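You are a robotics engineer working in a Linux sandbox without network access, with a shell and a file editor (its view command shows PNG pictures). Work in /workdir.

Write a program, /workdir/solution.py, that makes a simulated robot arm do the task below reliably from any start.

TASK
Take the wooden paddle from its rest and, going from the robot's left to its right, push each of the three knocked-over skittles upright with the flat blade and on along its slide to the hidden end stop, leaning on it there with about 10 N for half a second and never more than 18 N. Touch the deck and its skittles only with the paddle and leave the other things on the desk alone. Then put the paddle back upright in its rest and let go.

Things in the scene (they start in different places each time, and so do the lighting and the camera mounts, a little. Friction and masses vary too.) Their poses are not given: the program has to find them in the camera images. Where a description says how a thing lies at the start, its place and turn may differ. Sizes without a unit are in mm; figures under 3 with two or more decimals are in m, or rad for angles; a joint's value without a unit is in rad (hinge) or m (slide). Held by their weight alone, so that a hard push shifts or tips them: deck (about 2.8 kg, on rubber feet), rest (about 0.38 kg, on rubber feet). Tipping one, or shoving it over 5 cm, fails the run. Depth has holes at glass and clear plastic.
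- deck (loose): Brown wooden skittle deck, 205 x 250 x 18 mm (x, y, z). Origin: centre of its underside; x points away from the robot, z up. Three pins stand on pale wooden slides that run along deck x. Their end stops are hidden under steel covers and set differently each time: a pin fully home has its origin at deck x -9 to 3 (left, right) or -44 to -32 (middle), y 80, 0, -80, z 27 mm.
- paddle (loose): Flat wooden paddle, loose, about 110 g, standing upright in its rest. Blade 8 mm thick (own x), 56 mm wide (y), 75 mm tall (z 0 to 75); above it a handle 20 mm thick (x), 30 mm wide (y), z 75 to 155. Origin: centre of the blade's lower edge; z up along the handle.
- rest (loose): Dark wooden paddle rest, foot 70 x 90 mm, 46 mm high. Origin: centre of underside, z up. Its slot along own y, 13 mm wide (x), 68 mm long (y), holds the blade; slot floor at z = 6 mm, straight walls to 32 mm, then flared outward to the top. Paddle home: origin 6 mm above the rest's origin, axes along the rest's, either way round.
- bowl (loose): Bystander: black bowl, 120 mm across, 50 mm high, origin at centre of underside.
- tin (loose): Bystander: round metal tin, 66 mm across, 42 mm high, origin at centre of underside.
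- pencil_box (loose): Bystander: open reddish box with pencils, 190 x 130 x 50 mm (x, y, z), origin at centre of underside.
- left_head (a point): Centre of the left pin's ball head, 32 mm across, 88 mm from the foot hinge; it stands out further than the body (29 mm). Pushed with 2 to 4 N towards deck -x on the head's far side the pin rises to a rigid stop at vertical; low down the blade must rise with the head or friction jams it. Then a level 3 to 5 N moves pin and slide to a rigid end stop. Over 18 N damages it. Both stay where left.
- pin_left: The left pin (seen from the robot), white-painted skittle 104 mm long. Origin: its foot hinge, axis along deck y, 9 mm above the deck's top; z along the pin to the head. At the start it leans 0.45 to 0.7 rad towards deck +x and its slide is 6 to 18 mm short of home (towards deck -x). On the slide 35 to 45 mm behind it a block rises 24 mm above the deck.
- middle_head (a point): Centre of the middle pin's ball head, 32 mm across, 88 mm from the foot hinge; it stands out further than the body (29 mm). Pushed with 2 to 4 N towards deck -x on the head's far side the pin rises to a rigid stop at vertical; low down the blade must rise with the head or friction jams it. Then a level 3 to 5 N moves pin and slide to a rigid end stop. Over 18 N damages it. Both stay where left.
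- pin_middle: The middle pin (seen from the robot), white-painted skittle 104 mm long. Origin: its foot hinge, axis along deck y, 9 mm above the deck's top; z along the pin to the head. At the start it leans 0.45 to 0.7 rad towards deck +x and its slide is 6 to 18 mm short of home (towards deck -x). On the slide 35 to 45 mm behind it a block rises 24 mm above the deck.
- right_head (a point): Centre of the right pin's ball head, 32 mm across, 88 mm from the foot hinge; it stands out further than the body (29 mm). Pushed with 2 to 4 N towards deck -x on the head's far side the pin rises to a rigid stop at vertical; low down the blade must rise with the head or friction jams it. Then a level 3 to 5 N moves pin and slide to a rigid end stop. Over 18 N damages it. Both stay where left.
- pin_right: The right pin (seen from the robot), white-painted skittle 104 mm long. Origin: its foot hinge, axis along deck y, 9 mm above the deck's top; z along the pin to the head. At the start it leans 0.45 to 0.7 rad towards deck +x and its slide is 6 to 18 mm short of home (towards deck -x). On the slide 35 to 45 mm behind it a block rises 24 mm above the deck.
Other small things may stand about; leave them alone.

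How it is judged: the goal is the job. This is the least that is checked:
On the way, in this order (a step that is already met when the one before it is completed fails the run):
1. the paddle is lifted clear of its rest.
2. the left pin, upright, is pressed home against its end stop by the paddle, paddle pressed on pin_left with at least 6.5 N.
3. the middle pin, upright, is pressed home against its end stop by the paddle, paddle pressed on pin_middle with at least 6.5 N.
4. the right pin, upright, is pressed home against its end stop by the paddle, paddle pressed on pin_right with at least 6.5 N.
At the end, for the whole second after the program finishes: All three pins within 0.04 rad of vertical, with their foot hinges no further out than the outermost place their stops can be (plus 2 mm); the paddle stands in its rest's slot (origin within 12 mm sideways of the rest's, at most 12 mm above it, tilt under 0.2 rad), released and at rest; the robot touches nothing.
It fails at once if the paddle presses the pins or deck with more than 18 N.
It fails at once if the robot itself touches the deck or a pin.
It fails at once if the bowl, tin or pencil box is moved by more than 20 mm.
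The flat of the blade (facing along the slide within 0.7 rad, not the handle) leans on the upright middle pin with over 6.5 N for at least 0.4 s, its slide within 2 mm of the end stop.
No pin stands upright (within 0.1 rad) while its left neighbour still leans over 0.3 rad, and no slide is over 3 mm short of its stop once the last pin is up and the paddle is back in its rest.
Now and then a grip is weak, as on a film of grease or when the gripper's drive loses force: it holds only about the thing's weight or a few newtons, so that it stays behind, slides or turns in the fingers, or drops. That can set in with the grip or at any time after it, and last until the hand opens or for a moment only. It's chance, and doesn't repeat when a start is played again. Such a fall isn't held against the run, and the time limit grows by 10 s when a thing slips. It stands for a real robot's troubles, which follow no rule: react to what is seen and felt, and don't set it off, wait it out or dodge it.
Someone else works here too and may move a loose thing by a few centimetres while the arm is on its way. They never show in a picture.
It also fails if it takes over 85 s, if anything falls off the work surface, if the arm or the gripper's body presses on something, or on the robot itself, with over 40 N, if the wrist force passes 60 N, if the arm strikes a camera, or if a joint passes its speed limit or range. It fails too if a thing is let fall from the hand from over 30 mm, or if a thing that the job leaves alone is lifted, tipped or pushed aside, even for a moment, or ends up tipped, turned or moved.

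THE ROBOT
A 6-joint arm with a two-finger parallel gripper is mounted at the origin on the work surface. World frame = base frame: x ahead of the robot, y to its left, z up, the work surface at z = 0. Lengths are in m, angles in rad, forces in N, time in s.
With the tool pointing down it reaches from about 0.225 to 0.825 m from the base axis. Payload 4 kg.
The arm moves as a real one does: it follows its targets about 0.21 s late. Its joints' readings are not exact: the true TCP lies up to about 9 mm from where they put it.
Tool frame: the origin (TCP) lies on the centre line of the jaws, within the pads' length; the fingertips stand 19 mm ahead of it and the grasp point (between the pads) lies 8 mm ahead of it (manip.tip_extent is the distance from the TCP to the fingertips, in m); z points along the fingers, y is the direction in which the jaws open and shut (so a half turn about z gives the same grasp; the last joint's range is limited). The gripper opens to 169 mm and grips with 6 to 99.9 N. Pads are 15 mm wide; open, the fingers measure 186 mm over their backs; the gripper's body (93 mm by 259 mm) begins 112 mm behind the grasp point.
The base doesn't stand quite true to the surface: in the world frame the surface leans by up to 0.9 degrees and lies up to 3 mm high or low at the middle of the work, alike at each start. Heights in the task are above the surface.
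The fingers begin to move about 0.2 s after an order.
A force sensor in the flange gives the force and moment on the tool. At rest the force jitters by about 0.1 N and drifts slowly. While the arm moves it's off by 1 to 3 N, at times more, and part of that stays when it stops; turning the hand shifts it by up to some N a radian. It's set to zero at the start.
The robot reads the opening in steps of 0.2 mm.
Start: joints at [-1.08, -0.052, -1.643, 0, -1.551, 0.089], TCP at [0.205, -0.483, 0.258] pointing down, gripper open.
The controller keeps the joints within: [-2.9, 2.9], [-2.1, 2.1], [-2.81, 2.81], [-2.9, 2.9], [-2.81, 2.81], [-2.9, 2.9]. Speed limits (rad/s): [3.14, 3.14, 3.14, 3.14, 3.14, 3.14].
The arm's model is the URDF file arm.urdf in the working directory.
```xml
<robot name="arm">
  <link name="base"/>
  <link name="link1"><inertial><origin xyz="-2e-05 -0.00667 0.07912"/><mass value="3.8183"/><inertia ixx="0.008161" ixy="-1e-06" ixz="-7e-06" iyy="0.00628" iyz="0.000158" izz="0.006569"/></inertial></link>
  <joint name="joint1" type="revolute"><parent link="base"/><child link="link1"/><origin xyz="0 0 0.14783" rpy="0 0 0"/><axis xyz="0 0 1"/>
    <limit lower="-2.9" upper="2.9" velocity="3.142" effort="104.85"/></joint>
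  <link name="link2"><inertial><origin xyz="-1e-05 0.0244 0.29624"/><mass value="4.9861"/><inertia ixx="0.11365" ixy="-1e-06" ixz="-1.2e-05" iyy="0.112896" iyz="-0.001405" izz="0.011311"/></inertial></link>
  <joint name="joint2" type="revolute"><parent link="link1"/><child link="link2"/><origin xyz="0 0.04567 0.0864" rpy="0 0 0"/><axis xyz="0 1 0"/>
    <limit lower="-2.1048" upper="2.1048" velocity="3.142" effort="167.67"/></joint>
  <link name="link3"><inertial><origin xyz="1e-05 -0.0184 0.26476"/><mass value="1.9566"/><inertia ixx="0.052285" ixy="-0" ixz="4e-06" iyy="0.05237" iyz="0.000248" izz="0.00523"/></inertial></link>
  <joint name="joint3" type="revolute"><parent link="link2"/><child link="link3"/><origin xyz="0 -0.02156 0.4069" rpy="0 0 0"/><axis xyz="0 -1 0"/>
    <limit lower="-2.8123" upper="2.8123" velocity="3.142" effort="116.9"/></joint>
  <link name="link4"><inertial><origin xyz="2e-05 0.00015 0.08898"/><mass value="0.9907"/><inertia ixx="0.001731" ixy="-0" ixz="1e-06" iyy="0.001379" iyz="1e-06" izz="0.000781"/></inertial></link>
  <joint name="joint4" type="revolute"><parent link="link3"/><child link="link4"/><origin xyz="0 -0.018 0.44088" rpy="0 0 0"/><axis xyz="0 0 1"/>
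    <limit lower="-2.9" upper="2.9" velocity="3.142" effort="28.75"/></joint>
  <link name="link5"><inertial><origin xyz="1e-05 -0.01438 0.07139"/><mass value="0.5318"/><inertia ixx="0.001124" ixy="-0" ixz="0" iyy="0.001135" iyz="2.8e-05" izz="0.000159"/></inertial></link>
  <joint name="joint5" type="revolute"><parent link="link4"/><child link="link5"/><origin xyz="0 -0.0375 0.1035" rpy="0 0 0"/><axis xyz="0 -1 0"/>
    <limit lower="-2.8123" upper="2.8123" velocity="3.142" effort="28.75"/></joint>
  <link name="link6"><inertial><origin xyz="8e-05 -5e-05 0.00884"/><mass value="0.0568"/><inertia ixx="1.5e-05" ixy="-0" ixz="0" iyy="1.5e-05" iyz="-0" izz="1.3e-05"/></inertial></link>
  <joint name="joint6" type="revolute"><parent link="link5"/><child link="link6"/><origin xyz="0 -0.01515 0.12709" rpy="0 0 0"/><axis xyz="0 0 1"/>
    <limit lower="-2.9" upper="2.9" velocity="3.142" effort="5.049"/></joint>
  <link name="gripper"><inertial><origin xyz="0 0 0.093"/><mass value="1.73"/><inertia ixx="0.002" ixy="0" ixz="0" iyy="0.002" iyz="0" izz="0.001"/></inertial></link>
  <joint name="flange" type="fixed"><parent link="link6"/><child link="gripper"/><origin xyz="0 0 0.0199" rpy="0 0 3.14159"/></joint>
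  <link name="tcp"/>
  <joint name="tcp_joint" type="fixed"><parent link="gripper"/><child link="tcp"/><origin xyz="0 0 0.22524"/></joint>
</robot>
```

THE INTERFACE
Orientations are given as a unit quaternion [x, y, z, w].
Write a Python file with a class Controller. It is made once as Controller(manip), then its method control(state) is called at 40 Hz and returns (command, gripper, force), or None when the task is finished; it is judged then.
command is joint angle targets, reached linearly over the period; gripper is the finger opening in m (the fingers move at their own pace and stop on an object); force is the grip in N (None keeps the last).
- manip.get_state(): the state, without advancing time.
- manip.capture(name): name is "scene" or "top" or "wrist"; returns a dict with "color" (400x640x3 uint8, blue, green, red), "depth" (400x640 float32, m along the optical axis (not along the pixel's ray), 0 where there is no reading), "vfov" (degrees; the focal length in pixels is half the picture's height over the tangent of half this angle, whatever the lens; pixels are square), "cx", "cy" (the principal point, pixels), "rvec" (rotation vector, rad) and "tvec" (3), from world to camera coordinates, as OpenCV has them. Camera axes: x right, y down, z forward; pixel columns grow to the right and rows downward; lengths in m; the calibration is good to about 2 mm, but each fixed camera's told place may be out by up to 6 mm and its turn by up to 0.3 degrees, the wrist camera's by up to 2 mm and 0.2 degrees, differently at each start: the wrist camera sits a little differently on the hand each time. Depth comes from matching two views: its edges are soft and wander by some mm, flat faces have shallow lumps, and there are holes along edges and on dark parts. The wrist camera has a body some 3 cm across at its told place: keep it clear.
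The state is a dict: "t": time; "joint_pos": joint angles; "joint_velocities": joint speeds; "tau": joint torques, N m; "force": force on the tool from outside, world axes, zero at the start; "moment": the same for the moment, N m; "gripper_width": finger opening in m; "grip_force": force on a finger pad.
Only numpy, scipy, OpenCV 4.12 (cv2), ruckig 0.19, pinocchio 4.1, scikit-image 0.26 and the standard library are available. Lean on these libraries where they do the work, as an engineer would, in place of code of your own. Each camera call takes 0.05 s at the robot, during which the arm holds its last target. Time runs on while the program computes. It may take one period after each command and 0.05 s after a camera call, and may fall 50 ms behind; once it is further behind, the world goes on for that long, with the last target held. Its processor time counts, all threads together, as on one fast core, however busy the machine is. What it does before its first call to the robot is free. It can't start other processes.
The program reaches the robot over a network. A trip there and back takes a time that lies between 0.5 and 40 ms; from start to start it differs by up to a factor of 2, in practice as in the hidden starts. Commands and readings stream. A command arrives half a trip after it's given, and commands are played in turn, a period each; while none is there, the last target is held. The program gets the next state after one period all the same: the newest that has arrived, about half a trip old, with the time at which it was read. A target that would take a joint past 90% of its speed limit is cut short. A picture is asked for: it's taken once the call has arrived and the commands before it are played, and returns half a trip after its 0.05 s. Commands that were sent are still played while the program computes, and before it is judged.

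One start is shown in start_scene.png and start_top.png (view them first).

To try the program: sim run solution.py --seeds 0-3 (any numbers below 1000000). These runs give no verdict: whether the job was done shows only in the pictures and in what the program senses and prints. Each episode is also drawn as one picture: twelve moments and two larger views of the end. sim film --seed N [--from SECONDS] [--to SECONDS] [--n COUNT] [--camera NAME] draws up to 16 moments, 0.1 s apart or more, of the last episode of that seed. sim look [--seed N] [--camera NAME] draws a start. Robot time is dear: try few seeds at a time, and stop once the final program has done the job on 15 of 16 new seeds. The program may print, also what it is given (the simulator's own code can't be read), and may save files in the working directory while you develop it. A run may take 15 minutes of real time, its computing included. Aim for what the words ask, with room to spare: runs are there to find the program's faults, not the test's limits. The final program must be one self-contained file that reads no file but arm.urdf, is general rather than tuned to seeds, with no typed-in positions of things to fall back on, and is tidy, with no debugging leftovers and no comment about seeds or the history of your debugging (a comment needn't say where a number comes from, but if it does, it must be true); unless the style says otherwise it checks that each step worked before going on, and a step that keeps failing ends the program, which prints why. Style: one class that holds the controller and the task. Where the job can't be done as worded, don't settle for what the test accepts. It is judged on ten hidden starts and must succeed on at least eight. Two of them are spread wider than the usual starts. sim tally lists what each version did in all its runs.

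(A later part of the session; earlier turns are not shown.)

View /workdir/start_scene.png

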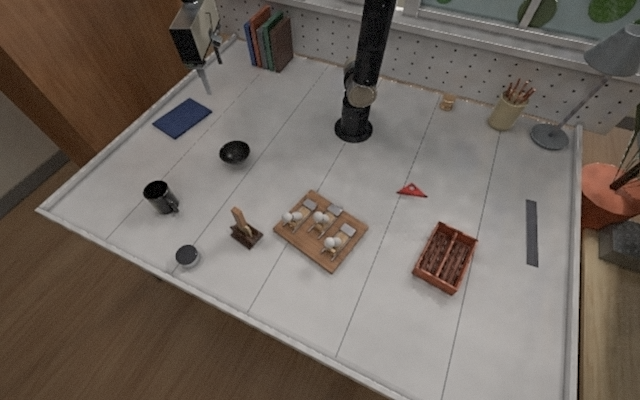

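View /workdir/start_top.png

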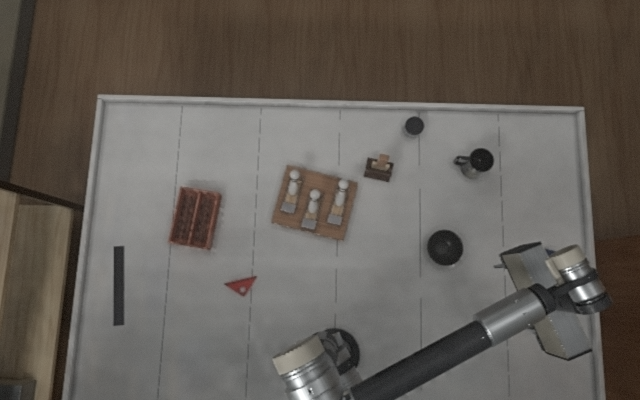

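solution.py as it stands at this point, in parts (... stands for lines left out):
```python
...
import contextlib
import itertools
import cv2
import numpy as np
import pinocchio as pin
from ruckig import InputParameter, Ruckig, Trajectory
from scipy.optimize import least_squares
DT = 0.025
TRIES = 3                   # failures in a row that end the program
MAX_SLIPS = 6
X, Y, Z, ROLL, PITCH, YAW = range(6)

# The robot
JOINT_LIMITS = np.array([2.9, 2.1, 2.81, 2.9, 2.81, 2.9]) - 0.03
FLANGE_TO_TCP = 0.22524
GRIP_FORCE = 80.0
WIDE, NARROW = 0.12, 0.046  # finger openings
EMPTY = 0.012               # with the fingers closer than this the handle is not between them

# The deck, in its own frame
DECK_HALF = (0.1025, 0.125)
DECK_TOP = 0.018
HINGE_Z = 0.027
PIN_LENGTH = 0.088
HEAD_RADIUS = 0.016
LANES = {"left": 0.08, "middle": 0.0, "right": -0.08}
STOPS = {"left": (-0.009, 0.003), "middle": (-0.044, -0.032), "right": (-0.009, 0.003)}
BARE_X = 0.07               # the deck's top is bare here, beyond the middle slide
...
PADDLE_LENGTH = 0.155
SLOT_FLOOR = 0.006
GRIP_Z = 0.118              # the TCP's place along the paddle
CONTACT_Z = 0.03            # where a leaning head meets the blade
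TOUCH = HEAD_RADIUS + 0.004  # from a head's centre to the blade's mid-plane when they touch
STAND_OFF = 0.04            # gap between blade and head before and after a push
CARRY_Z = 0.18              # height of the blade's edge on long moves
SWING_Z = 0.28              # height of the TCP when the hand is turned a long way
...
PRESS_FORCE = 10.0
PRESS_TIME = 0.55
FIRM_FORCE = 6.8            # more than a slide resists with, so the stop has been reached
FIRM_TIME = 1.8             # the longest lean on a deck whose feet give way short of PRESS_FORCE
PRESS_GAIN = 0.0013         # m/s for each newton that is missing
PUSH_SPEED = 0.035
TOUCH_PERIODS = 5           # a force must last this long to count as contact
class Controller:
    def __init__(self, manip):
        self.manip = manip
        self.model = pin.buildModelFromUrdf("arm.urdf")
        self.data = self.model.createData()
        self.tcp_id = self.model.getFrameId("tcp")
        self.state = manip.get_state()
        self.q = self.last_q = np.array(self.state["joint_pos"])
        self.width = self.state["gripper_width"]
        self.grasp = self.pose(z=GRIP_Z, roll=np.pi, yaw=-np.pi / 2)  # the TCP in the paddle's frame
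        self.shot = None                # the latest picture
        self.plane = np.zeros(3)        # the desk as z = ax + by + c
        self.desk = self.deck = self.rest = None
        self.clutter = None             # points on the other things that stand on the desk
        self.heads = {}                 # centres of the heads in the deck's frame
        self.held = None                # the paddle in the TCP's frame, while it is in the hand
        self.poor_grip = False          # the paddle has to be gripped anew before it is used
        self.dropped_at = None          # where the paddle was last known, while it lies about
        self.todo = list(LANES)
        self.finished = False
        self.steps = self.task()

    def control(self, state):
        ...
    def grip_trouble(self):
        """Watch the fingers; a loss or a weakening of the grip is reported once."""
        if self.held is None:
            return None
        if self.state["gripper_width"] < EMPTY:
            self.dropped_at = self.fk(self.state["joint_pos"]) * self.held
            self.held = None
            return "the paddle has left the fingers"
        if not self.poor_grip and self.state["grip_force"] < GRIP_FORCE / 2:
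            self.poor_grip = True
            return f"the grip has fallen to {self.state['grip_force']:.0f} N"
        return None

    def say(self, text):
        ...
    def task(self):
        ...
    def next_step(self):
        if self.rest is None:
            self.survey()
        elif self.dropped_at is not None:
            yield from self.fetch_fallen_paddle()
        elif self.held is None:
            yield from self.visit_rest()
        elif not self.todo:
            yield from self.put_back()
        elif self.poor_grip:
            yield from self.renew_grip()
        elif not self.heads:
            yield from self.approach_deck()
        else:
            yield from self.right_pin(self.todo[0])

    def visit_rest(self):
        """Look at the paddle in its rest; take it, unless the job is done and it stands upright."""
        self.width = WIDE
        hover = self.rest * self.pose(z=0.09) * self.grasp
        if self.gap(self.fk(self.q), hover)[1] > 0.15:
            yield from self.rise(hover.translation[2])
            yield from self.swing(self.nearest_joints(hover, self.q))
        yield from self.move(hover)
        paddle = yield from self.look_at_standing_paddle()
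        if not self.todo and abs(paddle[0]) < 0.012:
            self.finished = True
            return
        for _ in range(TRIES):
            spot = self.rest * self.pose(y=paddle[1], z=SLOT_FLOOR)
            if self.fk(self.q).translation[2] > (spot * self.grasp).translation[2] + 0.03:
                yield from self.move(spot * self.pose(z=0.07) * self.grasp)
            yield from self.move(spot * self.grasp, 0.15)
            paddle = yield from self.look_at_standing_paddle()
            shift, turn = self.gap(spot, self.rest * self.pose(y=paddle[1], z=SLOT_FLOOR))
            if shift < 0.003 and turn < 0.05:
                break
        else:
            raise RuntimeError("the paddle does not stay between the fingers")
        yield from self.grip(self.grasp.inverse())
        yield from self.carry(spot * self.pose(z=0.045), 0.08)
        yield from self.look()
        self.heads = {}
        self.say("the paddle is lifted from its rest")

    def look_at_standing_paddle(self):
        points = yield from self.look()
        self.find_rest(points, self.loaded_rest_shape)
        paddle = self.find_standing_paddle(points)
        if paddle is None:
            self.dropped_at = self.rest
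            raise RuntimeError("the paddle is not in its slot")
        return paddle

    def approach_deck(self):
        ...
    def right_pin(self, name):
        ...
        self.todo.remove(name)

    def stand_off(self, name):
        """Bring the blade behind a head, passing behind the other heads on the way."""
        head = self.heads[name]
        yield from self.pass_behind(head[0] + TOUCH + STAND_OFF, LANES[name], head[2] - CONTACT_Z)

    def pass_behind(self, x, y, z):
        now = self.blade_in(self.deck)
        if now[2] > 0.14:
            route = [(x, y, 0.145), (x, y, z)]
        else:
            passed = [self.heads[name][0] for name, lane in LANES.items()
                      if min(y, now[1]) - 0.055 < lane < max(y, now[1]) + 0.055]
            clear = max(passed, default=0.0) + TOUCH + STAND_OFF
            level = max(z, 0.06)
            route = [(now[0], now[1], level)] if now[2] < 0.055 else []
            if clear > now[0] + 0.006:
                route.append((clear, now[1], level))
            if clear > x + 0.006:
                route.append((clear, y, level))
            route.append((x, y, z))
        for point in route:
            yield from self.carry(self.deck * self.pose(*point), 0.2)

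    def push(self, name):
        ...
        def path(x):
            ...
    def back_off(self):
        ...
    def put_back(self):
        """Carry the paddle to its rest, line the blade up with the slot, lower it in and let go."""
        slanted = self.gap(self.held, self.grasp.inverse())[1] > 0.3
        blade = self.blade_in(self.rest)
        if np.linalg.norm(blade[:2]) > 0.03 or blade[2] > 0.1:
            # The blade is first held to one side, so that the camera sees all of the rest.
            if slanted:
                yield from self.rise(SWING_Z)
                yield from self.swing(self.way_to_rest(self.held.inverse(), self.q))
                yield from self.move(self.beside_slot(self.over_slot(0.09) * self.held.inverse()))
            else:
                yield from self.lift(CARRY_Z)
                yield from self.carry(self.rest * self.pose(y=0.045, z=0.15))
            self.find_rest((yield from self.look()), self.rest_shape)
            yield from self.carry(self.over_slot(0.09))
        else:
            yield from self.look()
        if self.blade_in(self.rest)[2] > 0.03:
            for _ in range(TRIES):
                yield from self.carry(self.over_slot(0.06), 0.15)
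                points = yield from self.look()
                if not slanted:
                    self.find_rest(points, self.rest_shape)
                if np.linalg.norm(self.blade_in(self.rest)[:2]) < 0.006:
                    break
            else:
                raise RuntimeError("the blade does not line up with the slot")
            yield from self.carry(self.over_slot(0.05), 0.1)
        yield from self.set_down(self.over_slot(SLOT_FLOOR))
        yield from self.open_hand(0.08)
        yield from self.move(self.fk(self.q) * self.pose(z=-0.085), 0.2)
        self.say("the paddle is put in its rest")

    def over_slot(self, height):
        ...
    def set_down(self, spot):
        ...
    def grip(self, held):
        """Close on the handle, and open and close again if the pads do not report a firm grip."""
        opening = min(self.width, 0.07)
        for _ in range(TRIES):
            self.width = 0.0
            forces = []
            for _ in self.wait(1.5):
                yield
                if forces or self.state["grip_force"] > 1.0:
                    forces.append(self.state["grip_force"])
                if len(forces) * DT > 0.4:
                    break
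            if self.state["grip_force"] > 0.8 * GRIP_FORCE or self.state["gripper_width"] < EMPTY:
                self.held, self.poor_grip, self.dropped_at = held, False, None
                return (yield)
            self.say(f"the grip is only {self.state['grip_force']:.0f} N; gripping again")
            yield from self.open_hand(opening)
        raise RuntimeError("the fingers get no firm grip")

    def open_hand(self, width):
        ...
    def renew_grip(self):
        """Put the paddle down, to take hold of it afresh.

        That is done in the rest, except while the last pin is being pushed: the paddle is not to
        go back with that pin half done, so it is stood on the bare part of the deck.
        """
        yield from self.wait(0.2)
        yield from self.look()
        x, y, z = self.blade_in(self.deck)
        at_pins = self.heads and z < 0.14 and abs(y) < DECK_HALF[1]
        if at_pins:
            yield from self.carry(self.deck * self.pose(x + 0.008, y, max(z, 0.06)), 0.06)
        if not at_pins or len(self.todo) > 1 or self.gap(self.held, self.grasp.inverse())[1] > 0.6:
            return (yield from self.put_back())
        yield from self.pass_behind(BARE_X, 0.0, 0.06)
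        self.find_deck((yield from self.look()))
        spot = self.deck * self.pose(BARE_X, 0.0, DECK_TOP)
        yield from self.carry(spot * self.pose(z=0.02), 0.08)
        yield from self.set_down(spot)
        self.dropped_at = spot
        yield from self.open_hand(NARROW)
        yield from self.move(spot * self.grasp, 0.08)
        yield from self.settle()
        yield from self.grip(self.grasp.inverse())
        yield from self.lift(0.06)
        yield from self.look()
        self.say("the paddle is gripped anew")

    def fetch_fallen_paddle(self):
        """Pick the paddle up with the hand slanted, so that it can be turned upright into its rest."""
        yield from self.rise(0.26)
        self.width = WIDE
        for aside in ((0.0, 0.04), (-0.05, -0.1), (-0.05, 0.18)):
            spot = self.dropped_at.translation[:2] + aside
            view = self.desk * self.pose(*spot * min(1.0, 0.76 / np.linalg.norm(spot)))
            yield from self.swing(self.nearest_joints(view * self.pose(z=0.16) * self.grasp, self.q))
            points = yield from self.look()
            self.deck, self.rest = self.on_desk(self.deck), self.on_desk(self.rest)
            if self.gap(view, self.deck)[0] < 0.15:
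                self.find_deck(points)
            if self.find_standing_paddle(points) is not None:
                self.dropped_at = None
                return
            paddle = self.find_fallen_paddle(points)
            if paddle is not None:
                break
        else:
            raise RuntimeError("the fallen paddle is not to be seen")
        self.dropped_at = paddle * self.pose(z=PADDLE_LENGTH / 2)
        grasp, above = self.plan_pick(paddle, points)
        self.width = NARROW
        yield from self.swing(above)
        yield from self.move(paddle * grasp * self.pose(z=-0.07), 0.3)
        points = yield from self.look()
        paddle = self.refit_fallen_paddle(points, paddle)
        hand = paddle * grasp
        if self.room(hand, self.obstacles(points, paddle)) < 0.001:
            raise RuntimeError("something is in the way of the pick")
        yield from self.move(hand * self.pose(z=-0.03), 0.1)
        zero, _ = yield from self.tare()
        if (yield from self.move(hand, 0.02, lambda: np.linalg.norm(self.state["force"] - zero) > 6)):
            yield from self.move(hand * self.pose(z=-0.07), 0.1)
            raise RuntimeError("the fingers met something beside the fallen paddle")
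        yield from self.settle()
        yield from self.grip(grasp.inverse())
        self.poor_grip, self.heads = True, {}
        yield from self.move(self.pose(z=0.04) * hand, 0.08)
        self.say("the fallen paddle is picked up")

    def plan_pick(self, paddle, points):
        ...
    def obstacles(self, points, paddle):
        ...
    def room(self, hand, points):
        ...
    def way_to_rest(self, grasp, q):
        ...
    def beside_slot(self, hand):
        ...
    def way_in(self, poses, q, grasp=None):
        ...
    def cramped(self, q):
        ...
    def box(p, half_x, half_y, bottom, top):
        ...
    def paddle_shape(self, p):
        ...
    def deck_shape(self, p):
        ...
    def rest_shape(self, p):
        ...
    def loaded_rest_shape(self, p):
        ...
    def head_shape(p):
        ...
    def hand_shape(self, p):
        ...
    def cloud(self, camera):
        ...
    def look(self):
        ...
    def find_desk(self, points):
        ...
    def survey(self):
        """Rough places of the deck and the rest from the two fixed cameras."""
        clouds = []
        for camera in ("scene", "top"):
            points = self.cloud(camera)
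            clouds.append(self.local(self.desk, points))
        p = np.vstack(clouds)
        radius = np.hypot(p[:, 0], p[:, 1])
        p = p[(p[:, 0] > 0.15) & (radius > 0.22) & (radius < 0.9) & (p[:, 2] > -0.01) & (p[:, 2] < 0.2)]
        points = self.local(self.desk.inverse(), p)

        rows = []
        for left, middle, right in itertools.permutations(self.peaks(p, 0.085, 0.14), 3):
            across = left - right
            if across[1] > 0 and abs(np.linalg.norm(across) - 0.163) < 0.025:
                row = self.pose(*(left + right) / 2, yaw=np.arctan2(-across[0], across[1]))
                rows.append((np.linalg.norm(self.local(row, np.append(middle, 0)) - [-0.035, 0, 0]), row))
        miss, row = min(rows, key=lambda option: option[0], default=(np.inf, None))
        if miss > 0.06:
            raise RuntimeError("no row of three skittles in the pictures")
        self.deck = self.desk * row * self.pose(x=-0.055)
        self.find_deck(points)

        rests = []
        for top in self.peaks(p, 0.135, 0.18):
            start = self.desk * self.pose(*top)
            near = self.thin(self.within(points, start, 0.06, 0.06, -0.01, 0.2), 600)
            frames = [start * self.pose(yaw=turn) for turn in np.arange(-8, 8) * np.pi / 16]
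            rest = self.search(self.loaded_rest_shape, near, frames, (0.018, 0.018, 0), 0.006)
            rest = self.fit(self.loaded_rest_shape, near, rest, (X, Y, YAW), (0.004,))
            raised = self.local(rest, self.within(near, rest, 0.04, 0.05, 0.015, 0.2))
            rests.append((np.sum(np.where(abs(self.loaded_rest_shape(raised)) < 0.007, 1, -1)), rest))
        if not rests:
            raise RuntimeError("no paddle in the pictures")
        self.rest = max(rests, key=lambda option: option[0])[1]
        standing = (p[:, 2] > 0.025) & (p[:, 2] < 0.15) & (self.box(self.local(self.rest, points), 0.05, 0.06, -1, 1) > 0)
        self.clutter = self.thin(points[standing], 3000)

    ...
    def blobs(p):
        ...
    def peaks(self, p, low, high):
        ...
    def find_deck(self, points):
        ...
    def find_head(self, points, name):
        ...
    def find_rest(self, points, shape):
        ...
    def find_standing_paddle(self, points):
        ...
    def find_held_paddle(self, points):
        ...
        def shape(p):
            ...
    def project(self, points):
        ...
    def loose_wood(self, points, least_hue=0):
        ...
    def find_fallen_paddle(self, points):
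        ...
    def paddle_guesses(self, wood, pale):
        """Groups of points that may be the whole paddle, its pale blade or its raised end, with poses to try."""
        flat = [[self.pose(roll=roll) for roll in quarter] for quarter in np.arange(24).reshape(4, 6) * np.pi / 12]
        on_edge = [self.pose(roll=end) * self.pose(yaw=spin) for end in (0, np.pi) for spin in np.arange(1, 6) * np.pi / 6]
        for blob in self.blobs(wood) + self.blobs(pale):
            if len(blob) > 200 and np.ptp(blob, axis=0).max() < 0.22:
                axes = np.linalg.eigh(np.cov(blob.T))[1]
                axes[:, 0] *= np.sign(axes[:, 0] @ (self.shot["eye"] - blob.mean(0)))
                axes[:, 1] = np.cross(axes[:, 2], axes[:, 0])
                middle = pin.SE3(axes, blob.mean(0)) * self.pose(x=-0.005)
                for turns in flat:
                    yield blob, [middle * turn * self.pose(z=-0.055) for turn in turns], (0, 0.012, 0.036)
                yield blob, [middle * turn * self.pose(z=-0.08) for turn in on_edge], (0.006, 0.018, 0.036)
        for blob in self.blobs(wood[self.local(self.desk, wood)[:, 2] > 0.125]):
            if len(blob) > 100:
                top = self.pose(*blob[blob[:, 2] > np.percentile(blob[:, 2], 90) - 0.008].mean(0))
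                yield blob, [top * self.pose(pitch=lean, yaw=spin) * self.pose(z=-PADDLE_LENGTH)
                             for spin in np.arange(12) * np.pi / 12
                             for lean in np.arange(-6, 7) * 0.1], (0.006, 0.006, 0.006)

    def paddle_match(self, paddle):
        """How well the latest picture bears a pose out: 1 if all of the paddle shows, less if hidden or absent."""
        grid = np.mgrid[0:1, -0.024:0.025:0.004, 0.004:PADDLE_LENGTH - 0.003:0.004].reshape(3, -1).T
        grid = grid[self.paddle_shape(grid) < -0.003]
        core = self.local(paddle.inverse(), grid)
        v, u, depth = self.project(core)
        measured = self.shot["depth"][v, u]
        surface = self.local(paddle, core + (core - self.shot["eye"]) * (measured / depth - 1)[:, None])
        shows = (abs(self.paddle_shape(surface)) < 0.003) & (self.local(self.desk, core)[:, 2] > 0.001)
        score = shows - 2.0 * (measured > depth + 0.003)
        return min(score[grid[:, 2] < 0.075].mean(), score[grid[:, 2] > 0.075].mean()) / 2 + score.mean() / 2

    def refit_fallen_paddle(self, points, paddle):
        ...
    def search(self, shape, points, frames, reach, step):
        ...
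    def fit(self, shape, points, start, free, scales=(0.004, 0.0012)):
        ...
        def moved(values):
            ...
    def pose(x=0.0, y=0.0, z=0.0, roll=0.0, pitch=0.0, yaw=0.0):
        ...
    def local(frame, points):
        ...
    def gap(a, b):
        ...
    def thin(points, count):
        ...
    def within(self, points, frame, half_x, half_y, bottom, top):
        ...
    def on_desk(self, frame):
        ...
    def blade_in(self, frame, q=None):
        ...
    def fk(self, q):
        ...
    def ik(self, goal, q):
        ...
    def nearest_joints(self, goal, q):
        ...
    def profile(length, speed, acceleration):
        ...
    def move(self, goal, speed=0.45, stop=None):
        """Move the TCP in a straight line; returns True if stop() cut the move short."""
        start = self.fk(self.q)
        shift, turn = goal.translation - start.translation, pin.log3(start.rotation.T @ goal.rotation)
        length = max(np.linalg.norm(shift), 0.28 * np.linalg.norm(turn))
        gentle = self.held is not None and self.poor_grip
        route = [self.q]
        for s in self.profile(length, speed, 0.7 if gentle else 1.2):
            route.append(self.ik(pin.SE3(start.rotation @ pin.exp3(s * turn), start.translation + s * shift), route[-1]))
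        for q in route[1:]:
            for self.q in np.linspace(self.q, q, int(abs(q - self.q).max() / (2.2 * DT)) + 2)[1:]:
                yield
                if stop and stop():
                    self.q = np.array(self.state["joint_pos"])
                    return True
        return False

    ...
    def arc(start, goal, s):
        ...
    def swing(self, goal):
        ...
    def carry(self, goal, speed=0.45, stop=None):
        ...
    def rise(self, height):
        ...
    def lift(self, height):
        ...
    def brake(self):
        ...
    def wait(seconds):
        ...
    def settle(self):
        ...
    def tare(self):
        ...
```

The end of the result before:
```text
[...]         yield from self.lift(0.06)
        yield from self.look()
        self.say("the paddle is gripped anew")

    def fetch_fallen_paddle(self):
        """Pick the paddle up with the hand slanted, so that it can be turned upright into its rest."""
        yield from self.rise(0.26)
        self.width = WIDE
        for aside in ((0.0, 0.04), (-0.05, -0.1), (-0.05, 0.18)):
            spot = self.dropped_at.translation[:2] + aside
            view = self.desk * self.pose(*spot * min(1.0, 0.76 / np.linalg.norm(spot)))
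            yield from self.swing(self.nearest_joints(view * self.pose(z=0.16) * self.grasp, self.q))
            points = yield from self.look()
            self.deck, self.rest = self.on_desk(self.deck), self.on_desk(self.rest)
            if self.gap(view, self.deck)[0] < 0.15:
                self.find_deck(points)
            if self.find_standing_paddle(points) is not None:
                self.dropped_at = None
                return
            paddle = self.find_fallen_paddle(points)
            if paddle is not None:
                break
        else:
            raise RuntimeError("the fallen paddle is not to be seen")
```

```bash
cd /workdir; python - <<'E'
s=open('solution.py').read()
def between(a,b,new):
    global s
    i=s.index(a); j=s.index(b,i); s=s[:i]+new+s[j:]
def rep(a,b):
    global s
    assert a in s,a
    s=s.replace(a,b)
rep('''        elif not self.todo:
            yield from self.put_back()
        elif self.poor_grip:
            yield from self.renew_grip()
''','''        elif self.poor_grip:
            yield from self.renew_grip()
        elif not self.todo:
            yield from self.put_back()
''')
rep("len(self.todo) > 1 or","len(self.todo) != 1 or")
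rep('''        yield from self.look()
        self.heads = {}
''','''        yield from self.look()
''')
rep('''        self.width = WIDE
        hover =''','''        self.width, self.heads = WIDE, {}
        hover =''')
rep('''        slanted = self.gap(self.held''','''        self.heads = {}
        slanted = self.gap(self.held''')
rep("self.heads = {}                 # centres of the heads in the deck's frame","self.heads = {}                 # centres of the heads in the deck's frame, while working there")
rep('''["grip_force"] < GRIP_FORCE / 2:''','''["grip_force"] < WEAK_GRIP:''')
rep('''["grip_force"] > 0.8 * GRIP_FORCE''','''["grip_force"] > WEAK_GRIP''')
rep("GRIP_FORCE = 80.0\n","GRIP_FORCE = 80.0\nWEAK_GRIP = 0.8 * GRIP_FORCE\n")
between("            forces = []","            if self.state[\"grip_force\"] > WEAK",'''            for _ in self.wait(1.2):
                yield
                if self.state["grip_force"] > 1.0:
                    break
            yield from self.wait(0.4)
''')
rep('''        yield from self.pass_behind(head[0] + TOUCH + STAND_OFF, LANES[name], head[2] - CONTACT_Z)
''','''        for gap in (STAND_OFF, 0.025, 0.012):
            x = head[0] + TOUCH + gap
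            if np.linalg.norm((self.deck * np.array([x, LANES[name], 0]))[:2]) < REACH:
                break
        yield from self.pass_behind(x, LANES[name], head[2] - CONTACT_Z, gap)
''')
rep('''        """Bring the blade behind a head, passing behind the other heads on the way."""''','''        """Bring the blade behind a head, as far from it as STAND_OFF or the arm's reach allows."""''')
rep('''    def pass_behind(self, x, y, z):
''','''    def pass_behind(self, x, y, z, gap=STAND_OFF):
        """Bring the blade to a place on the deck, from above or round the far side of the heads."""
''')
rep("clear = max(passed, default=0.0) + TOUCH + STAND_OFF","clear = max(passed, default=0.0) + TOUCH + gap")
rep("FLANGE_TO_TCP = 0.22524\n","REACH = 0.825\nFLANGE_TO_TCP = 0.22524\n")
rep('''            for self.q in np.linspace(self.q, q, int(abs(q - self.q).max() / (2.2 * DT)) + 2)[1:]:
                yield
''','''            periods = int(abs(q - self.q).max() / (JOINT_SPEED * DT)) + 1
            for target in np.linspace(self.q, q, periods + 1)[1:]:
                self.q = target
                yield
''')
rep("REACH = 0.825\n","JOINT_SPEED = 2.2           # rad/s; a straight move is slowed where it would ask for more\nREACH = 0.825\n")
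rep('''        on_edge = [self.pose(roll=end) * self.pose(yaw=spin) for end in (0, np.pi) for spin in np.arange(1, 6) * np.pi / 6]''','''        on_edge = [self.pose(roll=end) * self.pose(yaw=spin)
                   for end in (0, np.pi) for spin in np.arange(1, 6) * np.pi / 6]''')
rep('''        surface = self.local(paddle, core + (core - self.shot["eye"]) * (measured / depth - 1)[:, None])''','''        surface = self.local(paddle, core + (core - self.shot["eye"]) * (measured / depth - 1)[:, None])''')
rep('''        standing = (p[:, 2] > 0.025) & (p[:, 2] < 0.15) & (self.box(self.local(self.rest, points), 0.05, 0.06, -1, 1) > 0)
        self.clutter = self.thin(points[standing], 3000)''','''        off_rest = self.box(self.local(self.rest, points), 0.05, 0.06, -1, 1) > 0
        self.clutter = self.thin(points[off_rest & (p[:, 2] > 0.025) & (p[:, 2] < 0.15)], 3000)''')
open('solution.py','w').write(s)
E
awk 'length>120{print FILENAME": "FNR}' solution.py; wc -l solution.py; sim run solution.py --seeds 100-107 | grep -v drawn
```

```text
solution.py: 917
982 solution.py
seed 100: ran (44.45 s, 0.06 s of it while the program computed)
  peaks (forces smoothed over 0.04 s; joint_speed as a share of its limit): {'wrist_N': 9.84, 'joint_speed': 0.51}
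  printed:
      5.7 s  the paddle is lifted from its rest
     17.6 s  the left skittle is home at x = -4.8 mm, pressed with 9.8 N
     25.7 s  the middle skittle is home at x = -33.6 mm, pressed with 9.7 N
     34.7 s  the right skittle is home at x = -0.3 mm, pressed with 9.5 N
     42.8 s  the paddle is put in its rest
     43.1 s  done: all three skittles are home and the paddle stands in its rest
seed 101: ran (43.11 s, 0.06 s of it while the program computed)
  peaks (forces smoothed over 0.04 s; joint_speed as a share of its limit): {'wrist_N': 9.88, 'joint_speed': 0.49}
  printed:
      5.7 s  the paddle is lifted from its rest
     17.3 s  the left skittle is home at x = -0.4 mm, pressed with 9.7 N
     25.0 s  the middle skittle is home at x = -39.3 mm, pressed with 9.5 N
     33.4 s  the right skittle is home at x = -8.9 mm, pressed with 9.4 N
     41.2 s  the paddle is put in its rest
     41.8 s  done: all three skittles are home and the paddle stands in its rest
seed 102: ran (47.56 s, 0.06 s of it while the program computed)
  peaks (forces smoothed over 0.04 s; joint_speed as a share of its limit): {'wrist_N': 9.89, 'joint_speed': 0.47}; upsets: ['deck was moved 26 mm at 9.9 s']
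  printed:
      5.6 s  the paddle is lifted from its rest
     10.4 s  the deck has moved by 26 mm
     18.9 s  the left skittle is home at x = -3.5 mm, pressed with 9.7 N
     27.8 s  the middle skittle is home at x = -43.0 mm, pressed with 9.4 N
     37.5 s  the right skittle is home at x = -9.3 mm, pressed with 9.7 N
     45.5 s  the paddle is put in its rest
     46.2 s  done: all three skittles are home and the paddle stands in its rest
seed 103: ran (46.82 s, 0.06 s of it while the program computed)
  peaks (forces smoothed over 0.04 s; joint_speed as a share of its limit): {'wrist_N': 9.83, 'joint_speed': 0.44}; upsets: ['deck was moved 18 mm at 10.1 s']
  printed:
      5.4 s  the paddle is lifted from its rest
     10.6 s  the deck has moved by 15 mm
     19.0 s  the left skittle is home at x = -5.1 mm, pressed with 9.5 N
     27.3 s  the middle skittle is home at x = -36.5 mm, pressed with 9.3 N
     36.6 s  the right skittle is home at x = 0.0 mm, pressed with 9.6 N
     44.9 s  the paddle is put in its rest
     45.5 s  done: all three skittles are home and the paddle stands in its rest
seed 104: ran (44.78 s, 0.05 s of it while the program computed)
  peaks (forces smoothed over 0.04 s; joint_speed as a share of its limit): {'wrist_N': 10.09, 'joint_speed': 0.42}
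  printed:
      5.7 s  the paddle is lifted from its rest
     17.9 s  the left skittle is home at x = -7.3 mm, pressed with 9.7 N
     26.6 s  the middle skittle is home at x = -42.1 mm, pressed with 9.7 N
     35.1 s  the right skittle is home at x = -2.3 mm, pressed with 9.5 N
     43.1 s  the paddle is put in its rest
     43.4 s  done: all three skittles are home and the paddle stands in its rest
seed 105: ran (57.87 s)
  peaks (forces smoothed over 0.04 s; joint_speed as a share of its limit): {'wrist_N': 10.56, 'joint_speed': 0.45}; upsets: ['deck was moved 29 mm at 22.8 s']
  printed:
      5.1 s  slip: the grip has fallen to 60 N
     10.9 s  the paddle is put in its rest
     14.1 s  the grip is only 3 N; gripping again
     16.4 s  the paddle is lifted from its rest
     29.0 s  the left skittle is home at x = -0.8 mm, pressed with 8.8 N
     37.9 s  the middle skittle is home at x = -39.5 mm, pressed with 9.7 N
     46.7 s  the right skittle is home at x = -4.2 mm, pressed with 9.4 N
     55.8 s  the paddle is put in its rest
     56.5 s  done: all three skittles are home and the paddle stands in its rest
seed 106: ran (46.88 s)
  peaks (forces smoothed over 0.04 s; joint_speed as a share of its limit): {'wrist_N': 10.02, 'joint_speed': 0.5}
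  printed:
      4.6 s  the grip is only 7 N; gripping again
      7.0 s  the paddle is lifted from its rest
     19.3 s  the left skittle is home at x = -1.7 mm, pressed with 9.6 N
     28.4 s  the middle skittle is home at x = -43.1 mm, pressed with 9.6 N
     37.3 s  the right skittle is home at x = 2.8 mm, pressed with 9.7 N
     45.1 s  the paddle is put in its rest
     45.5 s  done: all three skittles are home and the paddle stands in its rest
seed 107: ran (43.84 s, 0.05 s of it while the program computed)
  peaks (forces smoothed over 0.04 s; joint_speed as a share of its limit): {'wrist_N': 10.08, 'joint_speed': 0.37}
  printed:
      5.3 s  the paddle is lifted from its rest
     16.8 s  the left skittle is home at x = 0.9 mm, pressed with 9.7 N
     25.2 s  the middle skittle is home at x = -38.5 mm, pressed with 9.7 N
     33.7 s  the right skittle is home at x = 0.3 mm, pressed with 9.7 N
     41.8 s  the paddle is put in its rest
     42.5 s  done: all three skittles are home and the paddle stands in its rest
8 run
```

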